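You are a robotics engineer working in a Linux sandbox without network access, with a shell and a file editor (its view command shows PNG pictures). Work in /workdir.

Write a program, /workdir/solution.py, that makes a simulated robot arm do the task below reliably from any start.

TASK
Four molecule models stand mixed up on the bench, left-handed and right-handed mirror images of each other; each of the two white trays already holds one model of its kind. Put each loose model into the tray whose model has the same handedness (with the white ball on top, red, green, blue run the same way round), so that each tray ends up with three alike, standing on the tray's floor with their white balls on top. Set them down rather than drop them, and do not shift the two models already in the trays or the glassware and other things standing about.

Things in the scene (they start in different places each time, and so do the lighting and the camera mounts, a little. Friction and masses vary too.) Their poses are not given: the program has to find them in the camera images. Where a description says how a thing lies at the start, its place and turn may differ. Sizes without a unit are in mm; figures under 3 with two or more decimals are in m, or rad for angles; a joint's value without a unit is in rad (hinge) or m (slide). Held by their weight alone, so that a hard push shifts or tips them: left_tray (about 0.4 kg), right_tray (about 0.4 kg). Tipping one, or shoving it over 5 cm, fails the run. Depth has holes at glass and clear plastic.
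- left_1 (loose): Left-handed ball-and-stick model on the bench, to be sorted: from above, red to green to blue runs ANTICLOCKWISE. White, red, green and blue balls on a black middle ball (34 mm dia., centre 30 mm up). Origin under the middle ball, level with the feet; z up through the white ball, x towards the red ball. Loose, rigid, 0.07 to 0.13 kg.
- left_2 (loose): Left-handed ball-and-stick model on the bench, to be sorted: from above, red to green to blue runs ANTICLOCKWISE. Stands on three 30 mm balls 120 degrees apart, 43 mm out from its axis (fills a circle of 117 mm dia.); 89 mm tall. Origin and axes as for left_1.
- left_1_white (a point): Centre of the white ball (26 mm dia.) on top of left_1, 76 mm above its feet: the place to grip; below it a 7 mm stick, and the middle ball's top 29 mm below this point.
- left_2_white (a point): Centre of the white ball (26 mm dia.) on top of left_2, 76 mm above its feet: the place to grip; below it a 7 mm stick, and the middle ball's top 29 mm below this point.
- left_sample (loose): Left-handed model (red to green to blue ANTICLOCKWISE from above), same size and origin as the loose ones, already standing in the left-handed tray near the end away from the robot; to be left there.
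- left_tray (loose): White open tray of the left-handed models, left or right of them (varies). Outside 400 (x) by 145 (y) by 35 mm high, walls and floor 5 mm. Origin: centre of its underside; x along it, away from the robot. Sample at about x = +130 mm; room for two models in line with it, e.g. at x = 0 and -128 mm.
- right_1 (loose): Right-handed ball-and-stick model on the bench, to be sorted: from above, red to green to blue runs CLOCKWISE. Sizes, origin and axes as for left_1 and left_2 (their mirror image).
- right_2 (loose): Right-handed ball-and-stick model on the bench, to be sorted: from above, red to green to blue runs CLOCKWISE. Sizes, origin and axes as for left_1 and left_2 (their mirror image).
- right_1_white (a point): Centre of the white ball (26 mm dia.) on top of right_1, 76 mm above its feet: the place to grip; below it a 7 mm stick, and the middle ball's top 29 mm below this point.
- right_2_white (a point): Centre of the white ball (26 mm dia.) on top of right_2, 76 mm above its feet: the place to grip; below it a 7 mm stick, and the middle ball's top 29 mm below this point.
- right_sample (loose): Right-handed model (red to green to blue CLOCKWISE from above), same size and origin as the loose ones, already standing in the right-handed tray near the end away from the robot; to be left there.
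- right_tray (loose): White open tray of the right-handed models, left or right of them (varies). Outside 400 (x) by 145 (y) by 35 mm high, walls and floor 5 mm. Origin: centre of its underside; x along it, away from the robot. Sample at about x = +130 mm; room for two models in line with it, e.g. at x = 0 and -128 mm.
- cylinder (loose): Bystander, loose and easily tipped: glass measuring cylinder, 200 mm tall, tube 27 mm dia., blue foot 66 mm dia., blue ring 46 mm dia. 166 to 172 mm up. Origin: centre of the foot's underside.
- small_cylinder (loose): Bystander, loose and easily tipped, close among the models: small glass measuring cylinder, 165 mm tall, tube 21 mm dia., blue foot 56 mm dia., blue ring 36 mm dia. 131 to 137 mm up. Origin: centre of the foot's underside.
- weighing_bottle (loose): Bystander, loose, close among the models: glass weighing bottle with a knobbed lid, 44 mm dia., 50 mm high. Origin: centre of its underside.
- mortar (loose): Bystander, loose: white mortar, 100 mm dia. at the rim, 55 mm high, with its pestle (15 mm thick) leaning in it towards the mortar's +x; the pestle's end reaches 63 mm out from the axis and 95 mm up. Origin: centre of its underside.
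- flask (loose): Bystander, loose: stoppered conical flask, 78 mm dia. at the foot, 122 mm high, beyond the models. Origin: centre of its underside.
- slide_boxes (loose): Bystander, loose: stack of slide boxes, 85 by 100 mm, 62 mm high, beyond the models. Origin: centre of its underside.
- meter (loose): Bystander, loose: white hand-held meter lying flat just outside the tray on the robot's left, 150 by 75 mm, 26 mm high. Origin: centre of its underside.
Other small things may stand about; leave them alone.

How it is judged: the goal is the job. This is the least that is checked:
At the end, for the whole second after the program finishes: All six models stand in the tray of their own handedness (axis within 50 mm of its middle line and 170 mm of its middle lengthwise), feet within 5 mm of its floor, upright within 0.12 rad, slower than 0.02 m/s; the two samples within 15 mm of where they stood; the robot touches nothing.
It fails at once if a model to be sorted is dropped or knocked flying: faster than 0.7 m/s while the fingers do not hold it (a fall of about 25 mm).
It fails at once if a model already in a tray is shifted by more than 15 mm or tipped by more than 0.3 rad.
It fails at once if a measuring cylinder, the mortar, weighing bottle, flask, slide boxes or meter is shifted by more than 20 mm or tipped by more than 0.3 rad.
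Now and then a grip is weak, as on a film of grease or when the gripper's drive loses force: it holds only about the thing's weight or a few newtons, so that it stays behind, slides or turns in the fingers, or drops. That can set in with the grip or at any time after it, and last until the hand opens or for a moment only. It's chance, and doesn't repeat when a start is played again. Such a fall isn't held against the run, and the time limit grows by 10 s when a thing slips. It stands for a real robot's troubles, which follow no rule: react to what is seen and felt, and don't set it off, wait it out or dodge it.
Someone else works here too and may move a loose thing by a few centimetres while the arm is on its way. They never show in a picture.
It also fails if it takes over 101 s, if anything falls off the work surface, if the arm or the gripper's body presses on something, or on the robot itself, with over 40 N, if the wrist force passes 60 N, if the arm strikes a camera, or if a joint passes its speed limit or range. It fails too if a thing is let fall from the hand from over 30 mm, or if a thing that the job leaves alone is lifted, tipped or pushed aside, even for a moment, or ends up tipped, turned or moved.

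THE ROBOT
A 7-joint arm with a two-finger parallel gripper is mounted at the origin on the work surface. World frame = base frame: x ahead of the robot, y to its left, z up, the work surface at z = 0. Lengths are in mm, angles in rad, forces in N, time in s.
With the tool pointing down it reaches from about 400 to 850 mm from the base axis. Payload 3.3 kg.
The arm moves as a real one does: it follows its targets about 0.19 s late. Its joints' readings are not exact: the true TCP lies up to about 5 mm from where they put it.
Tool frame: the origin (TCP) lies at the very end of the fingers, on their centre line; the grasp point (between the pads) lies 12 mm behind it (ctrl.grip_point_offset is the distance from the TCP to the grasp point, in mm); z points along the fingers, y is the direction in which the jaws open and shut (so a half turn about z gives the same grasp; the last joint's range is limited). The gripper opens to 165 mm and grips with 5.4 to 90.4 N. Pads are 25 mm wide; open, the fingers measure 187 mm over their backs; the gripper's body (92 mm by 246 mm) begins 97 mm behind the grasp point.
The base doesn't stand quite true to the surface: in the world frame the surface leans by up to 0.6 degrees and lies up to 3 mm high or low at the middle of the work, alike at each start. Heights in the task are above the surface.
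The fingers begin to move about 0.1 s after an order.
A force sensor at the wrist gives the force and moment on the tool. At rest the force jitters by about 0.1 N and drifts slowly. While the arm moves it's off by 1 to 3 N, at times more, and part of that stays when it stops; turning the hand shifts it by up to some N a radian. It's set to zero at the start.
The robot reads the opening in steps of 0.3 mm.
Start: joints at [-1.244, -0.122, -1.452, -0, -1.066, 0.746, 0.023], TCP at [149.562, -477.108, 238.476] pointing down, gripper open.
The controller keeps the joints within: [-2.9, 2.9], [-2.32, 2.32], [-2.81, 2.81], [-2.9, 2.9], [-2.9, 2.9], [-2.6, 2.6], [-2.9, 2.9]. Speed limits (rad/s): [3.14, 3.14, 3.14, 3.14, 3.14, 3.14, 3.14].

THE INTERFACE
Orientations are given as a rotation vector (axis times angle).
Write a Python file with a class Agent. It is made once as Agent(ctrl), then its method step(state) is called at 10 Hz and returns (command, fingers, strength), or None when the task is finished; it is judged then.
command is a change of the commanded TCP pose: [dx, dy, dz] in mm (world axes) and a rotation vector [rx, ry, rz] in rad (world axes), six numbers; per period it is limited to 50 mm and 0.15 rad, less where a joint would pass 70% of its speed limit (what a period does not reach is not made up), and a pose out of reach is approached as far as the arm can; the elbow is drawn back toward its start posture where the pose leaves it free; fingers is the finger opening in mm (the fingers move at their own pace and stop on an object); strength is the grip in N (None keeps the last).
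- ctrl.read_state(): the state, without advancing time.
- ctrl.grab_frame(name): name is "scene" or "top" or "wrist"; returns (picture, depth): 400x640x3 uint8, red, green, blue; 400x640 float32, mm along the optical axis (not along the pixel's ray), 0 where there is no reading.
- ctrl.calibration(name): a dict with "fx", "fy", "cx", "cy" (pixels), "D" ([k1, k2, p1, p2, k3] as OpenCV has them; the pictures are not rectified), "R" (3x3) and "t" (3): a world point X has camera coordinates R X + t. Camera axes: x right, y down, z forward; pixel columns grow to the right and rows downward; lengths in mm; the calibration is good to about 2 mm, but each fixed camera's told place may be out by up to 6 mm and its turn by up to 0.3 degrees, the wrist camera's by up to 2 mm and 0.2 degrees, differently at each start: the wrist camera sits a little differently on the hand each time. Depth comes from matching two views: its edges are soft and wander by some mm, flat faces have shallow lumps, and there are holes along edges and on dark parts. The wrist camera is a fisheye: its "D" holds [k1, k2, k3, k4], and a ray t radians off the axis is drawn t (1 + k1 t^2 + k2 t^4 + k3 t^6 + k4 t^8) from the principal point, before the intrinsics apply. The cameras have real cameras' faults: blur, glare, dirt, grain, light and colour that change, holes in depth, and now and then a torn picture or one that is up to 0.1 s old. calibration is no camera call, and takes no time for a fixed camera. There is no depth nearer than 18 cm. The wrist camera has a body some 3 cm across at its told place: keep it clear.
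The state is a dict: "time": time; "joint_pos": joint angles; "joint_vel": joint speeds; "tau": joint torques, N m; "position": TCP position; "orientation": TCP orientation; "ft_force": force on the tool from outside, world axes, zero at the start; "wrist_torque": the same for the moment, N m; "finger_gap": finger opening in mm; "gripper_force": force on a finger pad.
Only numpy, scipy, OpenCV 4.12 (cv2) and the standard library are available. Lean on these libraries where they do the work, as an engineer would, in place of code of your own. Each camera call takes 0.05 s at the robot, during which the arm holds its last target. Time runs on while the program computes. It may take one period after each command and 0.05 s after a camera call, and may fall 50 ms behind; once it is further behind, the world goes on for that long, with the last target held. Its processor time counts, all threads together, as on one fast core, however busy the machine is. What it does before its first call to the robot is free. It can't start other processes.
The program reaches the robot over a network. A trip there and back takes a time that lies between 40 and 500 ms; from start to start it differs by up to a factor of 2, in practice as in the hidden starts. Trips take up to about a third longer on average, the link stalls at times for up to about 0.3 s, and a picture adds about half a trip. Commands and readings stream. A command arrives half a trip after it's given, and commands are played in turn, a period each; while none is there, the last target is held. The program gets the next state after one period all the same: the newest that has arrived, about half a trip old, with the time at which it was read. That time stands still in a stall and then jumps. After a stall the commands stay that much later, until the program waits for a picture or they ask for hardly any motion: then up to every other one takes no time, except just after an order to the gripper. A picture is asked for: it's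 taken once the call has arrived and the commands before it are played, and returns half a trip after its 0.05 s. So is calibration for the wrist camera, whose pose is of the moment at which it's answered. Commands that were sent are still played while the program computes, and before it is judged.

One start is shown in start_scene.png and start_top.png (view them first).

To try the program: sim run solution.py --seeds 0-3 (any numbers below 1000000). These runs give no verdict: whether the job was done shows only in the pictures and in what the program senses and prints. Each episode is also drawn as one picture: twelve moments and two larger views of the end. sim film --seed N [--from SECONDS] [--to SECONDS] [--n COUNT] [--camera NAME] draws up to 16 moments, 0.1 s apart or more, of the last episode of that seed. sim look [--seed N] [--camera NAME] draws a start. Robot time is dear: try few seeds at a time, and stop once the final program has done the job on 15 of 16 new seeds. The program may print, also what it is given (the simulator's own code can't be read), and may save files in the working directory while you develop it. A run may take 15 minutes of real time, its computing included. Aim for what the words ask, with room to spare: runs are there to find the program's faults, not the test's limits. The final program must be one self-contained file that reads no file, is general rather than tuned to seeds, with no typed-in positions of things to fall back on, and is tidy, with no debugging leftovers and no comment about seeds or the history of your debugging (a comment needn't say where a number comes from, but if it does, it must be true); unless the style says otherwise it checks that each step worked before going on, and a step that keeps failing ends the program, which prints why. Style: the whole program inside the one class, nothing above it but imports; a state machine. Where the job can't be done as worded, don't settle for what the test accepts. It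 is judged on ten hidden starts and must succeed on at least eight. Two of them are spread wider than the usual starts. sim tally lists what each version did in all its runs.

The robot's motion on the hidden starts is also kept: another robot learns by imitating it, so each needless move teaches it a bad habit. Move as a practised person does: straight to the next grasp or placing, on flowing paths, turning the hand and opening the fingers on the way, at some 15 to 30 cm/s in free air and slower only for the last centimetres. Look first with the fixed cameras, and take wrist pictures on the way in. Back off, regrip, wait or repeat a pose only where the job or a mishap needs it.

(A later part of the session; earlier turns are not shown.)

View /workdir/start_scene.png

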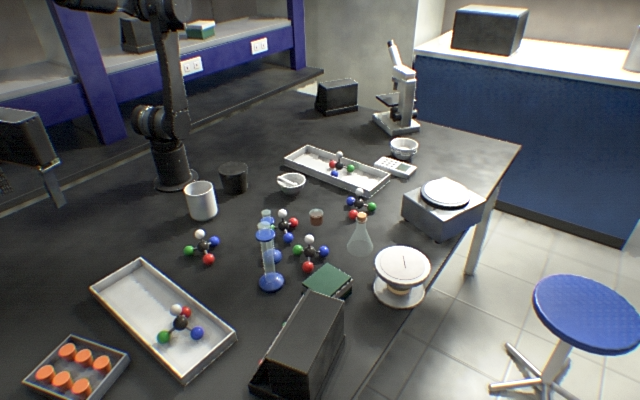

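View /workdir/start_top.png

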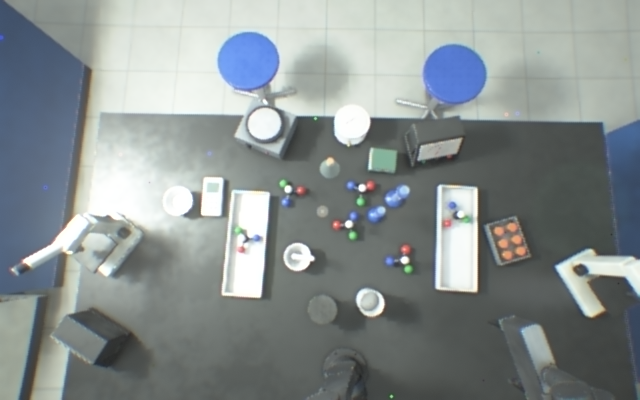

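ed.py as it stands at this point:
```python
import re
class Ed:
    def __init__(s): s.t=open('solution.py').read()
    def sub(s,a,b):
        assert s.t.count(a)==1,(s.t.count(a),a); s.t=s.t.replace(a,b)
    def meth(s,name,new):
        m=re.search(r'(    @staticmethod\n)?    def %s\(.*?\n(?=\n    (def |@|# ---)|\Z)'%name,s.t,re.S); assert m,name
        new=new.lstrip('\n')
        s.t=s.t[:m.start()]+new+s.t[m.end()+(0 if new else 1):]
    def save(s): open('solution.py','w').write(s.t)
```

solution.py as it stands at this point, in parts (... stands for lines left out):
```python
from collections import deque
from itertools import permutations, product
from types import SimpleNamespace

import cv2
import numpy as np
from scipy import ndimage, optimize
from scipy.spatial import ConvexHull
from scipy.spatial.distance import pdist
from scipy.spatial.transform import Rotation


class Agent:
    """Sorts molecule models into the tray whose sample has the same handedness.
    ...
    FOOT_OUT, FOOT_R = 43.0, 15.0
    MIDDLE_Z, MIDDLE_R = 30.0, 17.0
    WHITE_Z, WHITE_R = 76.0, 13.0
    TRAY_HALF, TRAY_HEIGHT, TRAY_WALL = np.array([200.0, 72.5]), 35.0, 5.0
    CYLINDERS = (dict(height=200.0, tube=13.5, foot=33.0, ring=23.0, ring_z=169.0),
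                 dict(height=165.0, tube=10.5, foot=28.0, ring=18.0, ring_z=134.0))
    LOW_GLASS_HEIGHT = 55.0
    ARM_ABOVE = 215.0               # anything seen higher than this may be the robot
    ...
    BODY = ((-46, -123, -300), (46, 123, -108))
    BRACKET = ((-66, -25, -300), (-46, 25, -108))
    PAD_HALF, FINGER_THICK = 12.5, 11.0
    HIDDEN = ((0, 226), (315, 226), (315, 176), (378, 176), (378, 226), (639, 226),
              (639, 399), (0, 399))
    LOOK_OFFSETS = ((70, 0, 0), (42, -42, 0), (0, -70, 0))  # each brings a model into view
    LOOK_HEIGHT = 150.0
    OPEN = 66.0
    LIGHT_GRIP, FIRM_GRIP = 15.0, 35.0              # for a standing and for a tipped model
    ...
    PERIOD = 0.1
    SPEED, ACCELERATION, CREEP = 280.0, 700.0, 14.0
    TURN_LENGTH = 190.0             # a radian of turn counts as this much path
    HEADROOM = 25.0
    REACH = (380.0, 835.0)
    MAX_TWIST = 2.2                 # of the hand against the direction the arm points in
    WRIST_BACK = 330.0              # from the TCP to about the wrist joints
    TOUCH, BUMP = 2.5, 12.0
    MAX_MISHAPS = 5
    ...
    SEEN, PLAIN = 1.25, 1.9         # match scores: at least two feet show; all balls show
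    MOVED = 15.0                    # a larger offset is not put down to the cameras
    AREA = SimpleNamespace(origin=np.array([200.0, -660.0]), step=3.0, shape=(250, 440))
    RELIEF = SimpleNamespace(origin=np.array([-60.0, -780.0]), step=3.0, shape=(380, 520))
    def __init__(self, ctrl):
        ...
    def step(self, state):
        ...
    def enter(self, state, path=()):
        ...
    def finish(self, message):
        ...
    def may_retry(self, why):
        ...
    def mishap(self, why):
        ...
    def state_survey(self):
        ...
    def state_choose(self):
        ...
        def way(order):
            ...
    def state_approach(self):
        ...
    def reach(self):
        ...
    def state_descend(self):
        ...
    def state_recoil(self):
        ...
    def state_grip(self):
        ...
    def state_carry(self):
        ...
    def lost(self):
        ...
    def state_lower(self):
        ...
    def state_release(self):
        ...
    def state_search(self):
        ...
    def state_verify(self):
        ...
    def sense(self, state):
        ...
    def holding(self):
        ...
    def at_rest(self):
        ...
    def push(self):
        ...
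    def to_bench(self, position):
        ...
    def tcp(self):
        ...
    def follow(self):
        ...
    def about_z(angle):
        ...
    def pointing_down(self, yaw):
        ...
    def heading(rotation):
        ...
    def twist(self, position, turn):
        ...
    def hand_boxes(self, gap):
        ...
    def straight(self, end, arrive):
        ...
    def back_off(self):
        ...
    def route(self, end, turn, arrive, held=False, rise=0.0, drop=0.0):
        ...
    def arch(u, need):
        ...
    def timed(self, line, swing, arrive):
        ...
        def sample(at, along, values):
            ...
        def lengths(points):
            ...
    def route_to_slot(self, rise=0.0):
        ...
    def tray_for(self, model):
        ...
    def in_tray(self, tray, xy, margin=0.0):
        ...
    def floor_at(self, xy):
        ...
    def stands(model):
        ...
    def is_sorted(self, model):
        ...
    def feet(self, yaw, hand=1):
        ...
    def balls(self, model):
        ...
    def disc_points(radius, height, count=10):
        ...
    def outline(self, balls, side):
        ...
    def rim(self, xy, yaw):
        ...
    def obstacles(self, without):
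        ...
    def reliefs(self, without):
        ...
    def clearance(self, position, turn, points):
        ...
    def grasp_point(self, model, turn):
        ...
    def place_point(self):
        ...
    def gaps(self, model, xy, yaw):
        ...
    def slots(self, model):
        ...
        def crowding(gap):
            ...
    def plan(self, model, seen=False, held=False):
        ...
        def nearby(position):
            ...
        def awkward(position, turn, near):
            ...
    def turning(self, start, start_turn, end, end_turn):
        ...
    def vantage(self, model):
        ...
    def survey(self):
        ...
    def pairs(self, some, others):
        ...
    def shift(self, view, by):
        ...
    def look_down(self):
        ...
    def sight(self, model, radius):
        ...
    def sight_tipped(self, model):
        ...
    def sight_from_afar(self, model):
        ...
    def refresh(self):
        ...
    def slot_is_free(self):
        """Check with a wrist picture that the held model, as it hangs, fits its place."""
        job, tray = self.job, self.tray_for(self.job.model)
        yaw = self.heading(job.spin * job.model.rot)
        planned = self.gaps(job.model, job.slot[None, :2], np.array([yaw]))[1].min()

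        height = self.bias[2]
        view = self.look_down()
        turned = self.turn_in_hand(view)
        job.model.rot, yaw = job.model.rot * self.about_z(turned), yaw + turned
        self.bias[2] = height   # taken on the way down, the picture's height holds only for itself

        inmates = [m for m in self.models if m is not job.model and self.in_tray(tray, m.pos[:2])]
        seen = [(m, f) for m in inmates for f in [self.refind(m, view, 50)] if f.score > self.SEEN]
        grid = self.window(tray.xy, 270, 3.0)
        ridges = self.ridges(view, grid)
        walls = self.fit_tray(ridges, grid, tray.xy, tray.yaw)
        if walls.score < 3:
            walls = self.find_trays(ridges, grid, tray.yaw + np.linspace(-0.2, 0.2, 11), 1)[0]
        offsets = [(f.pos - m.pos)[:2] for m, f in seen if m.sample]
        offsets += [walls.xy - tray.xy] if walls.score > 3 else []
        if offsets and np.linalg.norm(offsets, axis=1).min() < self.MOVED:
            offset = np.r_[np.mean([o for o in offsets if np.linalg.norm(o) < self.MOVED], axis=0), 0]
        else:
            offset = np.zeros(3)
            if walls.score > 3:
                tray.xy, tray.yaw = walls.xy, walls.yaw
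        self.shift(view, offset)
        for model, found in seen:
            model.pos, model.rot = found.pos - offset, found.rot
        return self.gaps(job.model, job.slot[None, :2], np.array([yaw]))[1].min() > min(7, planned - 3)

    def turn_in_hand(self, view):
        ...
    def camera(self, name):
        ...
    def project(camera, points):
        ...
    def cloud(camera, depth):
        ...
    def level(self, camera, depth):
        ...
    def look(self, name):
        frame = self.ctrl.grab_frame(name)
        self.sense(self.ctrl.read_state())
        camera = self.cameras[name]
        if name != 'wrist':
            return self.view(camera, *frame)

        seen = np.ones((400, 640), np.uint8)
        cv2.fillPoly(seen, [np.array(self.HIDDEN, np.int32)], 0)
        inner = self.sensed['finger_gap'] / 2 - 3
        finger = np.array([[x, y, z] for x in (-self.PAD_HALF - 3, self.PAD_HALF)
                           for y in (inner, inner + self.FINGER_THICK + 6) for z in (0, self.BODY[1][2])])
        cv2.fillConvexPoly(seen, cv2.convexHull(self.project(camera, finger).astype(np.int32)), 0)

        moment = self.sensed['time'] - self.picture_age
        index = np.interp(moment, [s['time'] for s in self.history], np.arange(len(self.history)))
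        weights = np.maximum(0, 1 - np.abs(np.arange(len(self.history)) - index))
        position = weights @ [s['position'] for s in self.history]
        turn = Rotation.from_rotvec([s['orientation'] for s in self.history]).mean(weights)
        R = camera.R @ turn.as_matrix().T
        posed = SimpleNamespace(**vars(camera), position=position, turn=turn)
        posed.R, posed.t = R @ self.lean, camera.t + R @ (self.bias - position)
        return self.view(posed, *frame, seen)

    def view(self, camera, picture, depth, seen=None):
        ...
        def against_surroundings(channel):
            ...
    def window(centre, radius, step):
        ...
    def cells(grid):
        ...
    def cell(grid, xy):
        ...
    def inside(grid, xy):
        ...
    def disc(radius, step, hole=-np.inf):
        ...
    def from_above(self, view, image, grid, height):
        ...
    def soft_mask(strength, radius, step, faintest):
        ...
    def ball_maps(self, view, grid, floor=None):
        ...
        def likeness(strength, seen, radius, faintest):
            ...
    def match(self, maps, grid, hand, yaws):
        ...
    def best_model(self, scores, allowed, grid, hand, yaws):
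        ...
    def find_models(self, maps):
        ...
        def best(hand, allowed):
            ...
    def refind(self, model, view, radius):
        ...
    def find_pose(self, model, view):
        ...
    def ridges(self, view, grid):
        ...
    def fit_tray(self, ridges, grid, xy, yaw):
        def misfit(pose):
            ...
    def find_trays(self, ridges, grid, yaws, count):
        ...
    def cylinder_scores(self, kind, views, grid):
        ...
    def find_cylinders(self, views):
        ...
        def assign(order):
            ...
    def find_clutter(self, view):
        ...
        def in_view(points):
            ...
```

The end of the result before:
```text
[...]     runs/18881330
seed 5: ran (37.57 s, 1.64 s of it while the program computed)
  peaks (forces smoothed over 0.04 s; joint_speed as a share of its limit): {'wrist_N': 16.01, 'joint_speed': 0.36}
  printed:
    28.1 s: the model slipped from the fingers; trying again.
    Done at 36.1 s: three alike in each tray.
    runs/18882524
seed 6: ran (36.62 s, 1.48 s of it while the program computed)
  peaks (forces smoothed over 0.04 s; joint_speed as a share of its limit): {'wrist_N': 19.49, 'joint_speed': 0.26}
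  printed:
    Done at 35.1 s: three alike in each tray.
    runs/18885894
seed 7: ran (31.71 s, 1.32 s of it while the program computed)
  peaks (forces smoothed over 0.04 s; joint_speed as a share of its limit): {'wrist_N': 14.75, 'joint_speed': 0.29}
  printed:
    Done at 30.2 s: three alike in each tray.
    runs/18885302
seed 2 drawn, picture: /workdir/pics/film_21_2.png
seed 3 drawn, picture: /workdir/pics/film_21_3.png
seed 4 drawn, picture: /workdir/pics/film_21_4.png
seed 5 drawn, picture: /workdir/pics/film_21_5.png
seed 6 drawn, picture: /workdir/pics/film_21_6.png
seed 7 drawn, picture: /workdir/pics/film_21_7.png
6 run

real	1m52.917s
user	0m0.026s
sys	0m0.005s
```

```bash
cd /workdir; head -30 runs/18880361.txt; echo; awk '$1>14 && $1<22' runs/18880015.txt; echo; awk '$1>22' runs/18882524.txt; grep -h -E "release|plan" runs/*.txt | cut -c1-80
```

View /workdir/pics/film_21_5.png

```text
0.00     tray [-1.2 -2.3] 0.010 6.2
0.00     tray [-2.1 -0.5] -0.018 6.0
1.10 choose 0 [ 156.4 -476.3  241.6] F [ 0.1 -0.   0. ] gap 165.3 bias [-4.5  3.  -1.8]
1.10     plan {} room 25 37 gap 19 [ 460.  -137.    64.5] [497.4 329.5   5. ] [ 0. -0. -1.] [ 0. -0. -1.]
1.10 approach 21 [ 156.4 -476.3  241.6] F [ 0.1 -0.   0. ] gap 165.3 bias [-4.5  3.  -1.8]
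3.42     refind [4] 75 W [ 15. -16.   0.] 0.03 score 2.64
3.61     refind [4] 75 W [ 16. -15.   0.] 0.06 score 2.51
3.61     refind [2] 20 W [-1. -6.  0.] 0.00 score 2.93
3.61     plan {'seen': True} room 27 38 gap 19 [ 477.  -146.    64.5] [497.4 329.5   5. ] [ 0. -0. -1.] [ 0. -0. -1.]
3.61 descend 9 [ 409.5 -166.8  151.5] F [ 0.1 -0.1  0.3] gap 66.0 bias [-5.5 -3.  -1. ]
4.59 grip 0 [ 475.3 -147.9   84.3] F [ 0.2  0.3 -0.5] gap 66.0 bias [-5.5 -3.  -1. ]
4.87     refind [2] 70 F [1. 0. 0.] 0.00 score 2.63
4.87     refind [3] 70 F [-1.  0.  0.] 0.00 score 2.72
4.87     refind [5] 70 F [0. 0. 0.] 0.00 score 2.62
4.97 carry 28 [ 475.9 -147.7   68.2] F [-0.1 -0.4  0.3] gap 28.8 bias [-5.5 -3.  -1. ]
7.95     refind [1] 50 W [-3.  3.  0.] 0.00 score 2.78
7.95     tray [1.8 3.2] 0.008 3.3
7.95 lower 14 [489.6 319.9 131. ] F [-0.   0.6 -1.7] gap 25.1 bias [-6.1  0.1 -1. ]
9.06 release 1 [495.8 328.8  71.2] F [ 0.3 -0.1  2.9] gap 25.1 bias [-6.1  0.1 -1. ]
9.33     refind [2] 70 F [0. 0. 0.] 0.00 score 2.70
9.33     refind [3] 70 F [-1.  0.  0.] 0.00 score 2.72
9.33     refind [5] 70 F [-1. -1.  0.] 0.03 score 2.59
9.43 choose 0 [496.3 329.3  69.5] F [-0.1 -0.   0.3] gap 59.9 bias [-6.1  0.1 -1. ]
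9.43     plan {} room 57 42 gap 19 [685.  139.   64.5] [394.4 357.4   5. ] [ 0. -0. -1.] [ 0. -0. -1.]
9.43 approach 14 [496.3 329.3  69.5] F [-0.1 -0.   0.3] gap 59.9 bias [-6.1  0.1 -1. ]
11.07     refind [3] 75 W [-2.  2.  0.] 0.03 score 2.52
11.07 descend 9 [628.8 185.9 151.5] F [ 0.2 -0.6  0.4] gap 66.0 bias [-8.1  2.2 -4. ]
11.96 grip 0 [684.8 138.7  81. ] F [ 0.3 -0.   0. ] gap 66.0 bias [-8.1  2.2 -4. ]
12.25     refind [2] 70 F [ 0. -1.  0.] 0.00 score 2.65
12.25     refind [5] 70 F [-38.  -6.   0.] -0.87 score 0.81

14.61 release 1 [ 317.2 -405.7   68.8] F [-1.   0.4  7. ] gap 25.1 bias [ 6.9 -0.2 -2.2]
14.90     refind [2] 70 F [0. 0. 0.] 0.00 score 2.72
14.90     refind [5] 70 F [0. 0. 0.] 0.00 score 2.70
14.97 choose 0 [ 317.7 -406.7   66.8] F [-0.4 -0.1 -0.3] gap 57.3 bias [ 6.9 -0.2 -2.2]
14.97     plan {} room 29 40 gap 19 [547.  -37.   64.5] [469.2 317.6   5. ] [-0. -0. -1.] [ 0. -0. -1.]
14.97 approach 21 [ 317.7 -406.7   66.8] F [-0.4 -0.1 -0.3] gap 57.3 bias [ 6.9 -0.2 -2.2]
17.32     refind [2] 75 W [0. 4. 0.] -0.03 score 2.16
17.32 descend 9 [473.8 -47.  148.9] F [ 0.5  0.2 -0.4] gap 66.0 bias [ 6.9  3.8 -1.6]
18.22 grip 0 [546.2 -37.6  85.1] F [ 1.3 -0.6 -0.3] gap 66.0 bias [ 6.9  3.8 -1.6]
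18.53     refind [5] 70 F [-13.  21.   0.] -0.03 score 2.69
18.73 carry 21 [546.8 -37.1  64.4] F [-0.  -0.1  1.7] gap 25.1 bias [ 6.9  3.8 -1.6]
21.04     refind [1] 50 W [-6.  2.  0.] 0.00 score 2.78
21.04     tray [-4.4  4.4] 0.004 3.3
21.04 lower 14 [474.  309.4 127.3] F [-0.4  1.2 -2.5] gap 25.1 bias [ 1.7  7.1 -1.6]

23.11     refind [0] 50 W [3. 0. 0.] 0.00 score 2.72
23.11     tray [ 5.  -0.9] 0.011 3.2
23.11 lower 14 [ 434.  -413.1  129.1] F [ 0.1 -2.1 -2.1] gap 25.1 bias [ 8.3 -0.4 -1.8]
24.21 release 1 [ 437.1 -418.2   68.2] F [ 0.3 -0.1  4.6] gap 25.1 bias [ 8.3 -0.4 -1.8]
24.50     refind [5] 70 F [0. 0. 0.] 0.00 score 2.54
24.50 choose 0 [ 437.8 -419.1   66.4] F [-0.3 -0.8 -0.6] gap 39.3 bias [ 8.3 -0.4 -1.8]
24.50     plan {} room 24 41 gap 19 [ 573.  -224.    64.5] [ 325.8 -390.2    5. ] [ 0.  0. -1.] [ 0.  0. -1.]
24.50 approach 14 [ 437.8 -419.1   66.4] F [-0.3 -0.8 -0.6] gap 39.3 bias [ 8.3 -0.4 -1.8]
26.19     refind [5] 75 W [-3. -4.  0.] 0.06 score 2.63
26.19 descend 9 [ 519.9 -269.7  148.6] F [ 0.  -0.3  0.7] gap 66.0 bias [ 5.3 -4.4 -2.5]
27.09 grip 0 [ 572.7 -223.9   80.9] F [ 0.5 -0.6 -0.5] gap 66.0 bias [ 5.3 -4.4 -2.5]
27.48 carry 16 [ 573.  -224.1   64.5] F [ 0.5 -0.1  0.5] gap 28.8 bias [ 5.3 -4.4 -2.5]
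28.08 search 8 [ 559.2 -233.4   93.6] F [0.6 0.2 0.2] gap 5.3 bias [ 5.3 -4.4 -2.5]
29.27     pose (array([ 569.8, -227.2,    0.4]), np.float64(0.7258908526485616))
29.47     refind [5] 160 W [10.  6.  0.] 0.00 score 2.96
29.65     refind [5] 160 W [10.  5.  0.] 0.00 score 2.93
29.65     refind [0] 20 W [ 8. -5.  0.] -0.06 score 0.71
29.65     refind [3] 20 W [-3.  1.  0.] 0.47 score 0.00
29.65     plan {'seen': True} room 40 43 gap 19 [ 569.2 -228.4   64.5] [ 325.8 -390.2    5. ] [ 0.  0. -1.] [ 0.  0. -1.]
29.65 descend 12 [ 492.8 -303.8  173.8] F [-0.3 -0.9 -0.1] gap 66.0 bias [ 5.3 -4.4 -2.4]
30.97 grip 0 [ 568.2 -228.6   79. ] F [ 0.  -0.5 -0.5] gap 66.0 bias [ 5.3 -4.4 -2.4]
31.37 carry 16 [ 568.8 -228.6   64.3] F [-0.8 -0.9 -0.3] gap 25.1 bias [ 5.3 -4.4 -2.4]
33.17     refind [0] 50 W [6. 0. 0.] 0.00 score 2.56
33.17     refind [3] 50 W [7. 5. 0.] 0.00 score 1.48
33.17     tray [8.2 1.3] -0.008 4.8
33.17 lower 14 [ 322.9 -387.5  123.4] F [-0.5 -1.5 -2.2] gap 25.1 bias [12.4 -3.7 -2.4]
34.34 release 1 [ 325.9 -390.2   68.8] F [-0.3 -0.7  3.1] gap 25.1 bias [12.4 -3.7 -2.4]
34.73 choose 0 [ 326.5 -391.    66.8] F [ 0.2 -1.   0.1] gap 45.4 bias [12.4 -3.7 -2.4]
34.73 verify 7 [ 326.5 -391.    66.8] F [ 0.2 -1.   0.1] gap 45.4 bias [12.4 -3.7 -2.4]
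36.10     refind [2] 20 F [2. 2. 0.] 0.02 score 2.46
36.10     refind [3] 20 F [ 2. -1.  0.] 0.00 score 2.65
36.10     refind [4] 20 F [ 3. -1.  0.] -0.04 score 2.45
36.10     refind [5] 20 F [7. 3. 0.] -0.05 score 1.98
36.10  0 [ 325.8 -389.8  148.6] F [ 0.3 -0.7 -0.3] gap 66.0 bias [12.4 -3.7 -2.4]
1.13     plan {} room 81 52 gap 19 [ 510.  -227.    64.5] [ 417.8 -427.6    5. ]
7.32 release 1 [ 416.3 -428.3   72.2] F [0.2 0.  3.4] gap 25.1 bias [ 5.1  4.4 -
7.73     plan {} room 42 39 gap 19 [ 667.  -151.    64.5] [ 317.2 -406.2    5. ]
14.61 release 1 [ 317.2 -405.7   68.8] F [-1.   0.4  7. ] gap 25.1 bias [ 6.9 -0
14.97     plan {} room 29 40 gap 19 [547.  -37.   64.5] [469.2 317.6   5. ] [-0.
22.09 release 1 [469.1 317.2  70.3] F [-0.4 -0.2  5.3] gap 25.1 bias [ 1.7  7.1 
22.40     plan {} room 32 43 gap 19 [540.  212.   64.5] [368.4 338.    5. ] [ 0.
27.68 release 1 [368.7 338.2  69.7] F [-0.3 -0.1  3.8] gap 25.1 bias [ 2.5 10.2 
1.10     plan {} room 25 37 gap 19 [ 460.  -137.    64.5] [497.4 329.5   5. ] [ 
3.61     plan {'seen': True} room 27 38 gap 19 [ 477.  -146.    64.5] [497.4 329
9.06 release 1 [495.8 328.8  71.2] F [ 0.3 -0.1  2.9] gap 25.1 bias [-6.1  0.1 -
9.43     plan {} room 57 42 gap 19 [685.  139.   64.5] [394.4 357.4   5. ] [ 0. 
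15.68 release 1 [395.2 357.8  69.4] F [-0.2  0.3  4.7] gap 25.1 bias [-2.9  4.4 
16.02     plan {} room 26 38 gap 19 [528.  171.   64.5] [ 395.  -403.3    5. ] [
23.68 release 1 [ 395.7 -405.    70.7] F [0.4 1.4 4.4] gap 25.1 bias [-5.1  4.3 
23.95     plan {} room 31 37 gap 19 [ 608.  -156.    64.5] [ 502.7 -428.3    5. 
30.27 release 1 [ 503.6 -429.3   70.2] F [-1.6  0.9  6.2] gap 25.1 bias [-4.4 -0
1.26     plan {} room 11 43 gap 19 [503.  -44.   64.5] [444.7 457.9   5. ] [ 0. 
9.80 release 1 [443.9 456.6  75.8] F [ 0.3 -0.   9.7] gap 25.1 bias [ 1.  -2.3 -
10.28     plan {} room 61 37 gap 19 [654.  128.   64.5] [337.8 429.2   5. ] [ 0.
17.82 release 1 [336.9 427.5  68.8] F [ 0.5 -0.2  3.8] gap 25.1 bias [11.2 -3.3 
18.27     plan {} room 77 37 gap 19 [491.  168.   64.5] [ 449.1 -396.9    5. ] [
25.84 release 1 [ 450.1 -398.7   69.3] F [0.4 1.3 5.6] gap 25.1 bias [ 9.7  0.3 
26.22     plan {} room 24 37 gap 19 [ 546.  -213.    64.5] [ 340.3 -377.2    5. 
32.81 release 1 [ 340.1 -378.    64.8] F [-0.   1.4  7.4] gap 25.1 bias [19.3  3
1.27     plan {} room 68 41 gap 19 [ 407.  -246.    64.5] [448.7 330.    5. ] [ 
8.53 release 1 [448.3 328.2  73.3] F [ 0.3 -0.3  4.6] gap 25.1 bias [ 5.9  0.7 -
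8.89     plan {} room 32 37 gap 19 [663.   10.   64.5] [547.8 357.6   5. ] [ 0. 
16.19 release 1 [547.9 358.   69.9] F [-0.  -0.7  2.3] gap 25.1 bias [ 6.3  1.1 
16.61     plan {} room 39 37 gap 19 [612.  184.   64.5] [ 436.9 -418.     5. ] [
24.21 release 1 [ 437.1 -418.2   68.2] F [ 0.3 -0.1  4.6] gap 25.1 bias [ 8.3 -0
24.50     plan {} room 24 41 gap 19 [ 573.  -224.    64.5] [ 325.8 -390.2    5. 
29.65     plan {'seen': True} room 40 43 gap 19 [ 569.2 -228.4   64.5] [ 325.8 -
34.34 release 1 [ 325.9 -390.2   68.8] F [-0.3 -0.7  3.1] gap 25.1 bias [12.4 -3
0.95     plan {} room 34 47 gap 19 [466.   -5.   64.5] [ 361.6 -361.     5. ] [ 
8.43 release 1 [ 360.3 -362.2   72.8] F [-1.3 -0.1  3.7] gap 25.1 bias [ 5.7 -2.
8.80     plan {} room 30 38 gap 19 [ 497.  -171.    64.5] [505.3 329.4   5. ] [-
15.82 release 1 [504.9 328.9  69.1] F [-0.7  0.1  5.5] gap 25.1 bias [ 4.7  4.1 
16.18     plan {} room 48 37 gap 19 [626.  169.   64.5] [402.7 358.9   5. ] [ 0.
21.97 release 1 [401.3 357.3  69.7] F [-0.5 -0.3  3.9] gap 25.1 bias [ 4.3  5.2 
22.26     plan {} room 50 37 gap 19 [441.  175.   64.5] [ 449.6 -337.     5. ] [
28.73 release 1 [ 450.9 -338.8   69.1] F [-0.8  0.2  3. ] gap 25.1 bias [ 6.1 -0
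0.95     plan {} room 30 40 gap 19 [600.   17.   64.5] [ 490.7 -378.1    5. ] [ 
9.15 release 1 [ 490.2 -379.6   72.4] F [-1.1  1.3  5.6] gap 25.1 bias [9.  2.7 
9.56     plan {} room 31 37 gap 19 [ 545.  -124.    64.5] [531.9 358.6   5. ] [ 
17.25 release 1 [531.5 358.7  69.3] F [-1.3 -0.2  7.5] gap 25.1 bias [ 5.   2.7 
17.73     plan {} room 22 37 gap 19 [665.  155.   64.5] [320.3 345.3   5. ] [ 0.
24.71 release 1 [319.9 344.4  66.3] F [-2.2 -1.6  9.6] gap 25.1 bias [ 8.3  5.6 
25.09     plan {} room 27 37 gap 19 [525.  205.   64.5] [ 383.  -352.9    5. ] [
33.48 release 1 [ 383.9 -353.6   68.5] F [-1.2  0.1  3.6] gap 25.1 bias [12.4  1
```

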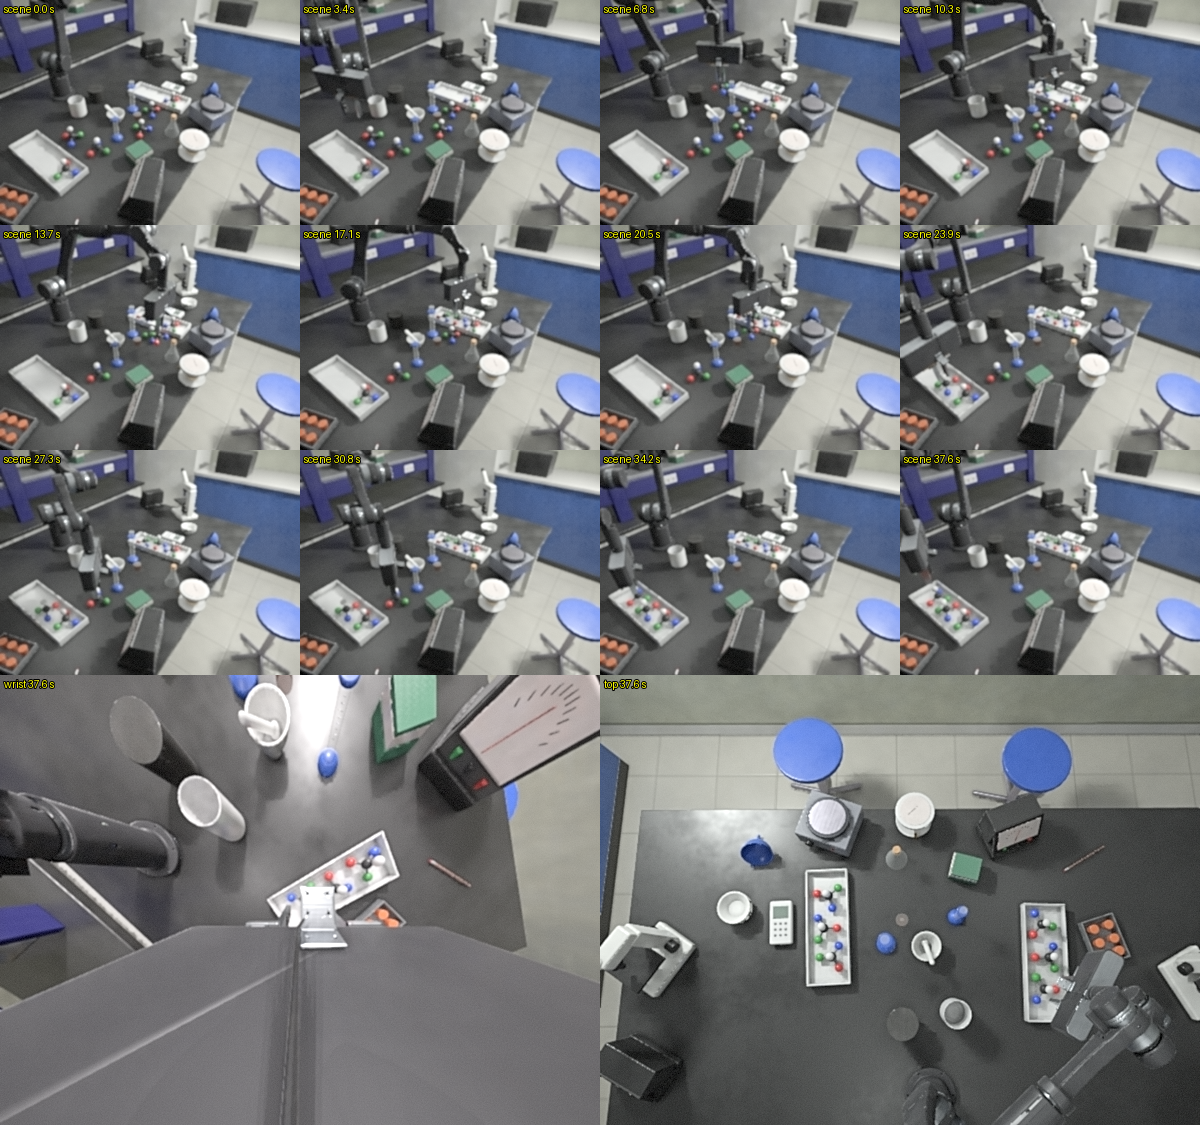

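```bash
cd /workdir; cat > chk.py <<'E'
"""offline: compare first and last top pictures; real gaps in the trays; motion figures"""
import sys,pickle,glob,numpy as np,cv2
from solution import Agent
from types import SimpleNamespace as N
np.set_printoptions(precision=1,suppress=True,linewidth=190)
class C:
    def calibration(s,n): return d['cal'][n]
ims=[]
for f in sys.argv[1:]:
    d=pickle.load(open(f,'rb'));a=Agent(C());cam=a.camera('top');cam.R,cam.t=d['cams']['top'];a.trays=d['trays'];a.models=d['models']
    T=[fr for fr in d['frames'] if fr['name']=='top'];v0,v=[a.view(cam,*T[i]['frame']) for i in (0,-1)]
    F=[a.refind(m,v,25) for m in a.models];sm=[np.linalg.norm(a.refind(m,v0,25).pos-q.pos) for m,q in zip(a.models[:2],F)]
    for m,q in zip(a.models,F):
        if q.score>1.25: m.pos,m.rot=q.pos,q.rot
    g=[a.gaps(m,m.pos[None,:2],np.array([a.heading(m.rot)]))[1].min() for m in a.models[2:]]
    t=np.array([l[0]['time'] for l in d['log']]);p=np.array([l[0]['position'] for l in d['log']]);k=np.diff(t)>0
    sp=(np.linalg.norm(np.diff(p,axis=0),axis=1)[k]/np.diff(t)[k])
    print(f,'scores',np.array([q.score for q in F]),'gaps',np.array(g),'samples moved',np.array(sm),'vmax %.0f'%sp.max(),'cpu',np.sort([l[4] for l in d['log']])[-4:].round(2).tolist())
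    ims.append(np.hstack([cv2.resize(T[i]['frame'][0][125:335,180:520],None,fx=1.4,fy=1.4,interpolation=cv2.INTER_CUBIC) for i in (0,-1)]))
if len(ims)%2: ims.append(ims[0]*0)
cv2.imwrite('pics/d.png',np.vstack([np.hstack(ims[i:i+2]) for i in range(0,len(ims),2)])[...,::-1])
E
python3 chk.py runs/*.pkl; for f in runs/*.txt; do echo $f; grep -E " 50 W|tray| 20 F|75 W" $f | tail -n +3| cut -c1-70; done
```

```text
runs/18880015.pkl scores [2.7 2.6 2.2 2.6 2.7 1.1] gaps [15.6 20.  17.  19. ] samples moved [0. 0.] vmax 284 cpu [0.12, 0.12, 0.17, 0.74]
runs/18880361.pkl scores [1.6 2.6 1.8 2.7 2.4 2.5] gaps [18.5 16.9 16.9 15.2] samples moved [2.2 1. ] vmax 282 cpu [0.13, 0.13, 0.14, 0.74]
runs/18881330.pkl scores [2.6 2.4 2.6 0.8 2.3 2.4] gaps [18.5 19.  11.8 18.3] samples moved [0. 1.] vmax 279 cpu [0.14, 0.15, 0.15, 0.75]
runs/18882524.pkl scores [2.3 2.5 2.5 2.7 2.4 2. ] gaps [16.2 18.1 16.6 13.9] samples moved [0. 1.] vmax 287 cpu [0.13, 0.14, 0.22, 0.72]
runs/18885302.pkl scores [2.6 2.5 2.5 0.7 2.7 1.2] gaps [16.7 19.  16.4 19. ] samples moved [1.4 0. ] vmax 281 cpu [0.14, 0.14, 0.15, 0.68]
runs/18885894.pkl scores [2.6 2.5 2.5 1.9 0.6 2.5] gaps [13.9 19.6 19.  16.9] samples moved [0. 1.] vmax 285 cpu [0.11, 0.13, 0.15, 0.65]
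runs/18880015.txt
3.19     refind [4] 75 W [5. 1. 0.] 0.00 score 2.38
6.19     refind [0] 50 W [1. 3. 0.] 0.00 score 2.48
6.19     tray [0.7 0.7] 0.006 5.3
9.74     refind [3] 75 W [-1. -1.  0.] 0.00 score 2.47
13.43     refind [0] 50 W [ 7. -7.  0.] -0.12 score 0.80
13.43     refind [4] 50 W [4. 1. 0.] 0.03 score 2.36
13.43     tray [ 2.8 -3.5] 0.000 4.0
17.32     refind [2] 75 W [0. 4. 0.] -0.03 score 2.16
21.04     refind [1] 50 W [-6.  2.  0.] 0.00 score 2.78
21.04     tray [-4.4  4.4] 0.004 3.3
23.59     refind [5] 75 W [ 1. -2.  0.] 0.00 score 2.57
26.61     refind [1] 50 W [-1.  5.  0.] 0.00 score 1.27
26.61     refind [2] 50 W [-1.  4.  0.] 0.02 score 2.51
26.61     tray [0.6 5.4] 0.009 4.6
29.28     refind [2] 20 F [ 2. -2.  0.] -0.03 score 2.16
29.28     refind [3] 20 F [ 5. -1.  0.] 0.00 score 2.64
29.28     refind [4] 20 F [1. 0. 0.] 0.00 score 2.72
29.28     refind [5] 20 F [20. -5.  0.] -0.53 score 1.13
29.28     refind [5] 20 F [-4.  9.  0.] 0.05 score 2.04
runs/18880361.txt
3.42     refind [4] 75 W [ 15. -16.   0.] 0.03 score 2.64
3.61     refind [4] 75 W [ 16. -15.   0.] 0.06 score 2.51
7.95     refind [1] 50 W [-3.  3.  0.] 0.00 score 2.78
7.95     tray [1.8 3.2] 0.008 3.3
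11.07     refind [3] 75 W [-2.  2.  0.] 0.03 score 2.52
14.60     refind [1] 50 W [4. 3. 0.] 0.05 score 1.89
14.60     refind [4] 50 W [2. 0. 0.] -0.05 score 2.52
14.60     tray [6.4 1.4] 0.006 5.3
17.57     refind [5] 75 W [-6.  1.  0.] 0.03 score 2.44
17.75     refind [5] 75 W [-4. -2.  0.] 0.03 score 2.13
22.77     refind [0] 50 W [1. 3. 0.] 0.06 score 1.95
22.77     tray [2.5 1. ] 0.009 6.1
25.93     refind [2] 75 W [-4. -7.  0.] 0.00 score 2.28
26.09     refind [2] 75 W [ 0. -4.  0.] -0.03 score 2.42
29.18     refind [0] 50 W [1. 0. 0.] -0.09 score 2.71
29.18     refind [5] 50 W [ 29. -17.   0.] 0.03 score 0.00
29.18     tray [ 0.4 -1. ] 0.009 3.9
31.97     refind [2] 20 F [3. 3. 0.] 0.04 score 1.85
31.97     refind [3] 20 F [7. 1. 0.] -0.02 score 2.67
31.97     refind [4] 20 F [2. 1. 0.] 0.02 score 2.43
31.97     refind [5] 20 F [3. 3. 0.] -0.02 score 2.50
runs/18881330.txt
3.90     refind [5] 75 W [12. -5.  0.] 0.00 score 2.29
4.37     refind [5] 75 W [12. -2.  0.] 0.06 score 2.01
8.82     refind [1] 50 W [-9. -3.  0.] 0.00 score 2.29
8.82     tray [-7.9 -1.7] 0.005 4.4
12.35     refind [4] 75 W [3. 9. 0.] 0.03 score 2.78
12.62     refind [4] 75 W [6. 5. 0.] 0.03 score 2.47
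16.66     refind [1] 50 W [ 3. -7.  0.] 0.00 score 2.38
16.66     refind [5] 50 W [-1. -9.  0.] -0.04 score 2.70
16.66     tray [ 5.3 -5. ] -0.008 4.6
20.19     refind [2] 75 W [-6.  9.  0.] 0.03 score 2.19
20.47     refind [2] 75 W [-5.  6.  0.] 0.03 score 2.14
24.73     refind [0] 50 W [ 2. -2.  0.] 0.00 score 2.70
24.73     tray [ 5.  -2.9] 0.009 3.5
27.88     refind [3] 75 W [-1. -6.  0.] 0.00 score 2.94
28.13     refind [3] 75 W [ 0. -3.  0.] 0.00 score 2.70
31.35     refind [0] 50 W [8. 7. 0.] 0.00 score 2.67
31.35     refind [2] 50 W [8. 6. 0.] -0.01 score 2.53
31.35     tray [11.2  4.7] 0.030 5.1
34.89     refind [2] 20 F [4. 3. 0.] -0.06 score 2.64
34.89     refind [3] 20 F [ 9. 15.  0.] -0.18 score 0.81
34.89     refind [3] 20 F [13.  4.  0.] 0.02 score 1.91
34.89     refind [4] 20 F [13. -6.  0.] 0.02 score 2.32
34.89     refind [5] 20 F [2. 2. 0.] 0.00 score 2.45
runs/18882524.txt
3.01     refind [4] 75 W [ 5. -5.  0.] 0.01 score 2.79
3.21     refind [4] 75 W [ 7. -3.  0.] 0.01 score 2.75
7.52     refind [1] 50 W [-3.  6.  0.] -0.03 score 2.35
7.52     tray [1.9 3.4] 0.007 4.4
11.33     refind [2] 75 W [-1.  1.  0.] 0.00 score 2.21
15.12     refind [1] 50 W [ 1. -1.  0.] 0.00 score 2.61
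15.12     refind [4] 50 W [ 25. -30.   0.] -1.90 score 0.00
15.12     tray [ 1.8 -0.2] 0.001 3.4
18.20     refind [3] 75 W [-2. -6.  0.] 0.00 score 1.98
18.39     refind [3] 75 W [-3.  1.  0.] -0.03 score 2.51
18.59     refind [3] 75 W [-2. -1.  0.] 0.00 score 2.52
23.11     refind [0] 50 W [3. 0. 0.] 0.00 score 2.72
23.11     tray [ 5.  -0.9] 0.011 3.2
26.19     refind [5] 75 W [-3. -4.  0.] 0.06 score 2.63
33.17     refind [0] 50 W [6. 0. 0.] 0.00 score 2.56
33.17     refind [3] 50 W [7. 5. 0.] 0.00 score 1.48
33.17     tray [8.2 1.3] -0.008 4.8
36.10     refind [2] 20 F [2. 2. 0.] 0.02 score 2.46
36.10     refind [3] 20 F [ 2. -1.  0.] 0.00 score 2.65
36.10     refind [4] 20 F [ 3. -1.  0.] -0.04 score 2.45
36.10     refind [5] 20 F [7. 3. 0.] -0.05 score 1.98
runs/18885302.txt
3.66     refind [5] 75 W [ 9. -5.  0.] 0.00 score 2.65
3.83     refind [5] 75 W [10. -2.  0.] 0.00 score 2.68
7.44     refind [0] 50 W [-1. -6.  0.] 0.03 score 2.13
7.44     tray [ 2.4 -5.5] 0.002 5.2
10.38     refind [2] 75 W [0. 4. 0.] 0.00 score 2.26
14.65     refind [1] 50 W [-1.  3.  0.] 0.00 score 1.84
14.65     tray [-0.5  5.1] -0.001 2.9
14.65     tray [2.4 2.2] -0.002 2.9
17.47     refind [4] 75 W [-1.  1.  0.] 0.00 score 2.94
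20.93     refind [1] 50 W [ 0. -1.  0.] 0.00 score 2.35
20.93     refind [2] 50 W [ 0. -3.  0.] 0.02 score 2.17
20.93     tray [1.2 1.2] -0.003 4.9
23.91     refind [3] 75 W [-1.  1.  0.] 0.00 score 2.28
27.66     refind [0] 50 W [ 2. -6.  0.] -0.03 score 1.88
27.66     refind [5] 50 W [-16.  48.   0.] 0.93 score 0.67
27.66     tray [ 3.5 -7. ] -0.000 4.2
30.23     refind [2] 20 F [2. 1. 0.] -0.03 score 2.52
30.23     refind [3] 20 F [3. 9. 0.] -0.12 score 0.75
30.23     refind [3] 20 F [ 5. -1.  0.] -0.00 score 1.61
30.23     refind [4] 20 F [6. 2. 0.] -0.01 score 2.66
30.23     refind [5] 20 F [3. 4. 0.] 0.08 score 1.18
30.23     refind [5] 20 F [ 1. -6.  0.] 0.03 score 2.17
runs/18885894.txt
4.17     refind [3] 75 W [5. 2. 0.] 0.00 score 2.53
8.00     refind [0] 50 W [ 2. -1.  0.] 0.00 score 2.47
8.00     tray [ 5.9 -2.1] 0.010 4.0
11.28     refind [2] 75 W [-5. -5.  0.] 0.06 score 2.22
11.50     refind [2] 75 W [-4.  0.  0.] 0.03 score 2.32
16.07     refind [1] 50 W [53. 12.  0.] 1.80 score 0.69
16.07     tray [ 6.1 -3.6] -0.010 1.1
16.07     tray [-0.2 -0.6] 0.009 0.8
19.25     refind [5] 75 W [0. 5. 0.] -0.02 score 2.24
23.32     refind [1] 50 W [ 2. -4.  0.] -0.03 score 2.69
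23.32     refind [2] 50 W [ 4. -7.  0.] -0.03 score 2.08
23.32     tray [ 4.7 -0.2] -0.011 4.7
27.08     refind [4] 75 W [-4.  2.  0.] -0.03 score 2.12
32.31     refind [0] 50 W [ 7. -6.  0.] 0.00 score 2.65
32.31     refind [3] 50 W [11. -4.  0.] -0.02 score 2.59
32.31     tray [ 9.2 -5.9] 0.005 5.5
35.11     refind [2] 20 F [-2.  2.  0.] -0.03 score 2.48
35.11     refind [3] 20 F [ 4. -1.  0.] 0.03 score 1.89
35.11     refind [4] 20 F [ 5. -4.  0.] -0.25 score 0.65
35.11     refind [4] 20 F [11.  1.  0.] 0.01 score 1.45
35.11     refind [5] 20 F [ 5. -1.  0.] 0.02 score 2.47
```

```bash
cd /workdir; cat > e2.py <<'E'
from ed import Ed
e=Ed()
a=e.t.index("        moment = self.sensed");b=e.t.index("        R = camera.R @ turn.as_matrix().T")
e.t=e.t[:a]+'''        turns = Rotation.from_rotvec([s['orientation'] for s in self.history])
        poses = np.c_[[s['position'] for s in self.history], (turns * turns[-1].inv()).as_rotvec()]
        pose = PchipInterpolator([s['time'] for s in self.history], poses)(self.sensed['time'] - self.picture_age)
        position, turn = pose[:3], Rotation.from_rotvec(pose[3:]) * turns[-1]
'''+e.t[b:]
e.sub("from scipy.spatial import Conv","from scipy.interpolate import PchipInterpolator\nfrom scipy.spatial import Conv")
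e.sub('''        if offsets and np.linalg.norm(offsets, axis=1).min() < self.MOVED:
            offset = np.r_[np.mean([o for o in offsets if np.linalg.norm(o) < self.MOVED], axis=0), 0]
        else:
            offset = np.zeros(3)
            if walls.score > 3:
                tray.xy, tray.yaw = walls.xy, walls.yaw
        self.shift(view, offset)
        for model, found in seen:
            model.pos, model.rot = found.pos - offset, found.rot
''','''        offsets = [o for o in offsets if np.linalg.norm(o) < self.MOVED]
        if walls.score > 3 and not offsets:
            tray.xy, tray.yaw = walls.xy, walls.yaw
        offset = np.r_[np.mean(offsets, axis=0), 0] if offsets else np.zeros(3)
        self.shift(view, offset / 2)    # the slanting view is no better than what was known
        for model, found in seen:
            if np.linalg.norm(found.pos - offset - model.pos) < self.MOVED or found.score > self.PLAIN:
                model.pos, model.rot = found.pos - offset, found.rot
''')
e.save()
E
python3 e2.py
cat > inj.txt <<'E'

Logged=Agent
class Agent(Logged):
    n=0; dropping=0; armed=False
    def route_to_slot(s,rise=0.):
        s.n+=1; p=super().route_to_slot(rise)
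        if s.n==1:
            s.armed=True; j=s.job
            if MODE=='wall':
                t=s.tray_for(j.model); k=next(i for i,q in enumerate(p) if s.in_tray(t,q[0][:2],25)); return p[:k+1]
            s.strength=40
            return s.route(j.grasp+[0,0,45],j.turn*Rotation.from_rotvec([0,-1.15,0]),40,held=True,rise=50)
        return p
    def state_carry(s):
        if s.armed and not s.path:
            s.dropping+=1
            s.fingers=0. if s.dropping<(2 if MODE=='wall' else 5) or s.dropping>8 else 50.
            if s.dropping<12: return s.follow()
            s.armed=False
        return super().state_carry()
E
mv runs/* old
for m in wall side; do (cat solution.py wrap.txt inj.txt; echo "MODE='$m'") > dev_$m.py; done; sim run dev_wall.py --seeds 2-3;  sim run dev_side.py --seeds 0-1; grep -A14 -m1 search runs/*.txt
```

```text
seed 2: ran (42.19 s, 1.93 s of it while the program computed)
  peaks (forces smoothed over 0.04 s; joint_speed as a share of its limit): {'wrist_N': 18.41, 'joint_speed': 0.43}; upsets: ['left_1 was moved 19 mm at 3.0 s']
  printed:
    8.4 s: the model slipped from the fingers; trying again.
    12.0 s: the fingers did not close on the white ball; trying again.
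    18.4 MOVED [ 0.  0.  0.  0.  0.  0.  0.  0.  0.  0.  0.  0.  0.  0.  2. -6.]
    Done at 40.7 s: three alike in each tray.
    runs/21531131
seed 3: ran (27.11 s, 1.77 s of it while the program computed)
  peaks (forces smoothed over 0.04 s; joint_speed as a share of its limit): {'wrist_N': 5.47, 'joint_speed': 0.19}
  printed:
    7.0 s: the model slipped from the fingers; trying again.
    11.9 s: the fingers did not close on the white ball; trying again.
    15.4 s: the fingers did not close on the white ball; trying again.
    19.0 s: the fingers did not close on the white ball; trying again.
    22.3 s: the fingers did not close on the white ball; trying again.
    Giving up after 5 retries with one model: the fingers did not close on the white ball.
    runs/21529004
seed 2 drawn, picture: /workdir/pics/film_23_2.png
seed 3 drawn, picture: /workdir/pics/film_23_3.png
2 run
seed 0: ran (41.18 s, 1.71 s of it while the program computed)
  peaks (forces smoothed over 0.04 s; joint_speed as a share of its limit): {'wrist_N': 12.2, 'joint_speed': 0.65}
  printed:
    6.8 s: the model slipped from the fingers; trying again.
    14.4 s: the place in the tray no longer fits; trying again.
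    Done at 39.7 s: three alike in each tray.
    runs/21537080
seed 1: ran (39.34 s, 1.72 s of it while the program computed)
  peaks (forces smoothed over 0.04 s; joint_speed as a share of its limit): {'wrist_N': 19.64, 'joint_speed': 0.66}
  printed:
    7.1 s: the model slipped from the fingers; trying again.
    Done at 37.8 s: three alike in each tray.
    runs/21536954
seed 0 drawn, picture: /workdir/pics/film_25_0.png
seed 1 drawn, picture: /workdir/pics/film_25_1.png
2 run
runs/21529004.txt:7.00 search 9 [ 462.1 -330.9  132.1] F [-0.1 -0.1 -0.1] gap 1.1 bias [ 4.4  2.7 -1.5]
runs/21529004.txt-8.35     pose None
runs/21529004.txt-8.59     refind [4] 160 W [-5.  4.  0.] 0.38 score 1.90
runs/21529004.txt-8.79     refind [4] 160 W [-5.  4.  0.] 0.38 score 1.89
runs/21529004.txt-8.79     refind [0] 20 W [0. 0. 0.] 0.00 score 2.49
runs/21529004.txt-8.79     plan {'seen': True} room 29 47 gap 19 [ 457.1 -326.9   64.5] [ 317.2 -406.2    5. ] [ 0. -0. -1.] [ 0. -0. -1.]
runs/21529004.txt-8.79 descend 11 [ 397.6 -278.7  174.3] F [ 0.  -0.2 -0.6] gap 66.0 bias [ 4.4  2.7 -1.7]
runs/21529004.txt-10.00 grip 0 [ 457.4 -326.4   80.9] F [ 0.1 -0.3 -1.3] gap 66.0 bias [ 4.4  2.7 -1.7]
runs/21529004.txt-10.29     refind [2] 70 F [0. 0. 0.] 0.00 score 2.72
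runs/21529004.txt-10.29     refind [3] 70 F [0. 0. 0.] 0.00 score 2.70
runs/21529004.txt-10.29     refind [5] 70 F [0. 0. 0.] 0.00 score 2.69
runs/21529004.txt-11.89 search 11 [ 457.8 -327.3   64. ] F [0.4 0.6 5. ] gap 18.2 bias [ 4.4  2.7 -1.7]
runs/21529004.txt-13.53     pose None
runs/21529004.txt-13.71     refind [4] 160 W [-2. -1.  0.] 0.06 score 2.05
runs/21529004.txt-13.71     plan {'seen': True} room 30 48 gap 19 [ 455.1 -327.9   64.5] [ 317.2 -406.2    5. ] [ 0. -0. -1.] [ 0. -0. -1.]
--
runs/21531131.txt:8.43 search 9 [448.9 257.5 184.2] F [-0.1 -0.1  0.1] gap 1.6 bias [-5.7  0.8 -1.5]
runs/21531131.txt-9.87     pose None
runs/21531131.txt-10.09     refind [4] 160 W [-9.  1.  0.] -0.17 score 1.89
runs/21531131.txt-10.31     refind [4] 160 W [-8.  1.  0.] -0.18 score 1.91
runs/21531131.txt-10.31     refind [1] 20 W [0. 0. 0.] -0.06 score 2.15
runs/21531131.txt-10.31     refind [5] 20 W [ 1. -2.  0.] 0.03 score 2.98
runs/21531131.txt-10.31     plan {'seen': True} room 30 39 gap 19 [440.4 259.5  64.5] [495.4 328.9   5. ] [ 0. -0. -1.] [ 0. -0. -1.]
runs/21531131.txt-10.31 descend 11 [367.4 241.3 175.5] F [ 0.2 -0.1 -0.2] gap 66.0 bias [-5.2 -0.2 -3. ]
runs/21531131.txt-11.53 grip 0 [439.7 259.   80. ] F [ 0.3  0.2 -0.7] gap 66.0 bias [-5.2 -0.2 -3. ]
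runs/21531131.txt-11.82     refind [2] 70 F [0. 0. 0.] 0.00 score 2.66
runs/21531131.txt-11.82     refind [3] 70 F [0. 0. 0.] 0.00 score 2.73
runs/21531131.txt-11.82     refind [5] 70 F [ 2. -3.  0.] 0.03 score 1.77
runs/21531131.txt-12.00 search 11 [439.4 258.9  64.1] F [ 0.1 -0.2  0.3] gap 7.9 bias [-5.2 -0.2 -3. ]
runs/21531131.txt-13.48     pose (array([444.2, 268.4,  10. ]), np.float64(23.39974975660237))
runs/21531131.txt-13.48     plan {'seen': True} room 36 37 gap 19 [455.6 243.   68.5] [495.4 328.9   5. ] [-0.1  0.2 -1. ] [-0.  -0.2 -1. ]
--
runs/21536954.txt:7.14 search 15 [ 367.8 -215.1  112.3] F [0.  1.  0.3] gap 1.6 bias [ 7.7 -8.5 -1.1]
runs/21536954.txt-9.37     pose (array([ 440.7, -289.9,   10.9]), np.float64(22.162312119283985))
runs/21536954.txt-9.37     plan {'seen': True} room 40 51 gap 19 [ 435.8 -263.9   70. ] [ 479.8 -357.1    5. ] [ 0.  -0.2 -1. ] [-0.   0.2 -1. ]
runs/21536954.txt-9.37 descend 14 [ 292.8 -179.9  174.4] F [0.1 0.  0.1] gap 66.0 bias [ 7.7 -8.5 -1.3]
runs/21536954.txt-10.85 grip 0 [ 433.9 -261.8   90.4] F [-0.   0.9  0.1] gap 66.0 bias [ 7.7 -8.5 -1.3]
runs/21536954.txt-11.19     refind [2] 70 F [0. 0. 0.] 0.00 score 2.71
runs/21536954.txt-11.19     refind [3] 70 F [0. 0. 0.] 0.00 score 2.60
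runs/21536954.txt-11.19     refind [4] 70 F [0. 0. 0.] 0.00 score 2.51
runs/21536954.txt-11.38 carry 10 [ 435.9 -264.1   69.8] F [-0.4  0.6  2.8] gap 24.6 bias [ 7.7 -8.5 -1.3]
runs/21536954.txt-12.63     refind [1] 50 W [4. 1. 0.] 0.00 score 2.39
runs/21536954.txt-12.63     tray [2.1 0. ] -0.002 5.8
runs/21536954.txt-12.63 lower 14 [ 474.6 -353.1  119. ] F [ 0.3 -1.1 -1. ] gap 24.6 bias [ 9.3 -8.3 -1.3]
runs/21536954.txt-13.59 release 1 [ 480.  -356.1   73.2] F [-0.1 -0.1  7.5] gap 24.6 bias [ 9.3 -8.3 -1.3]
runs/21536954.txt-13.91     refind [2] 70 F [0. 0. 0.] 0.00 score 2.71
runs/21536954.txt-13.91     refind [3] 70 F [0. 0. 0.] 0.00 score 2.59
--
runs/21537080.txt:6.75 search 15 [ 431.9 -228.7  112.4] F [ 0.2 -0.2 -0.7] gap 1.6 bias [ 0.  -5.7  0.6]
runs/21537080.txt-8.79     pose (array([ 448.9, -307.8,    1.2]), np.float64(1.1119877682353978))
runs/21537080.txt-9.02     refind [5] 160 W [ 18. -79.   0.] -0.20 score 2.14
runs/21537080.txt-9.18     refind [5] 160 W [ 18. -80.   0.] -0.20 score 1.87
runs/21537080.txt-9.18     refind [0] 20 W [1. 4. 0.] 0.08 score 0.78
runs/21537080.txt-9.18     refind [4] 20 W [-1.  0.  0.] 0.03 score 2.08
runs/21537080.txt-9.18     plan {'seen': True} room 35 45 gap 19 [ 450.9 -308.7   64.5] [443.5 299.2   5. ] [ 0. -0. -1.] [ 0. -0. -1.]
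runs/21537080.txt-9.18 descend 13 [ 357.9 -192.3  174.5] F [-0.4 -0.1 -0. ] gap 66.0 bias [-1.  -5.7  0.3]
runs/21537080.txt-10.60 grip 0 [ 450.1 -309.    81.1] F [ 0.5 -0.4 -0.3] gap 66.0 bias [-1.  -5.7  0.3]
runs/21537080.txt-10.89     refind [2] 70 F [0. 0. 0.] 0.00 score 2.63
runs/21537080.txt-10.89     refind [3] 70 F [0. 0. 0.] 0.00 score 2.76
runs/21537080.txt-10.89     refind [4] 70 F [0. 0. 0.] 0.00 score 2.56
runs/21537080.txt-10.97 carry 32 [ 451.3 -307.7   64.8] F [ 0.7 -0.3  0.2] gap 28.8 bias [-1.  -5.7  0.3]
runs/21537080.txt-14.37     refind [1] 50 W [-1. 10.  0.] -0.03 score 0.74
runs/21537080.txt-14.37     tray [  5.6 -14.4] 0.016 0.8
```

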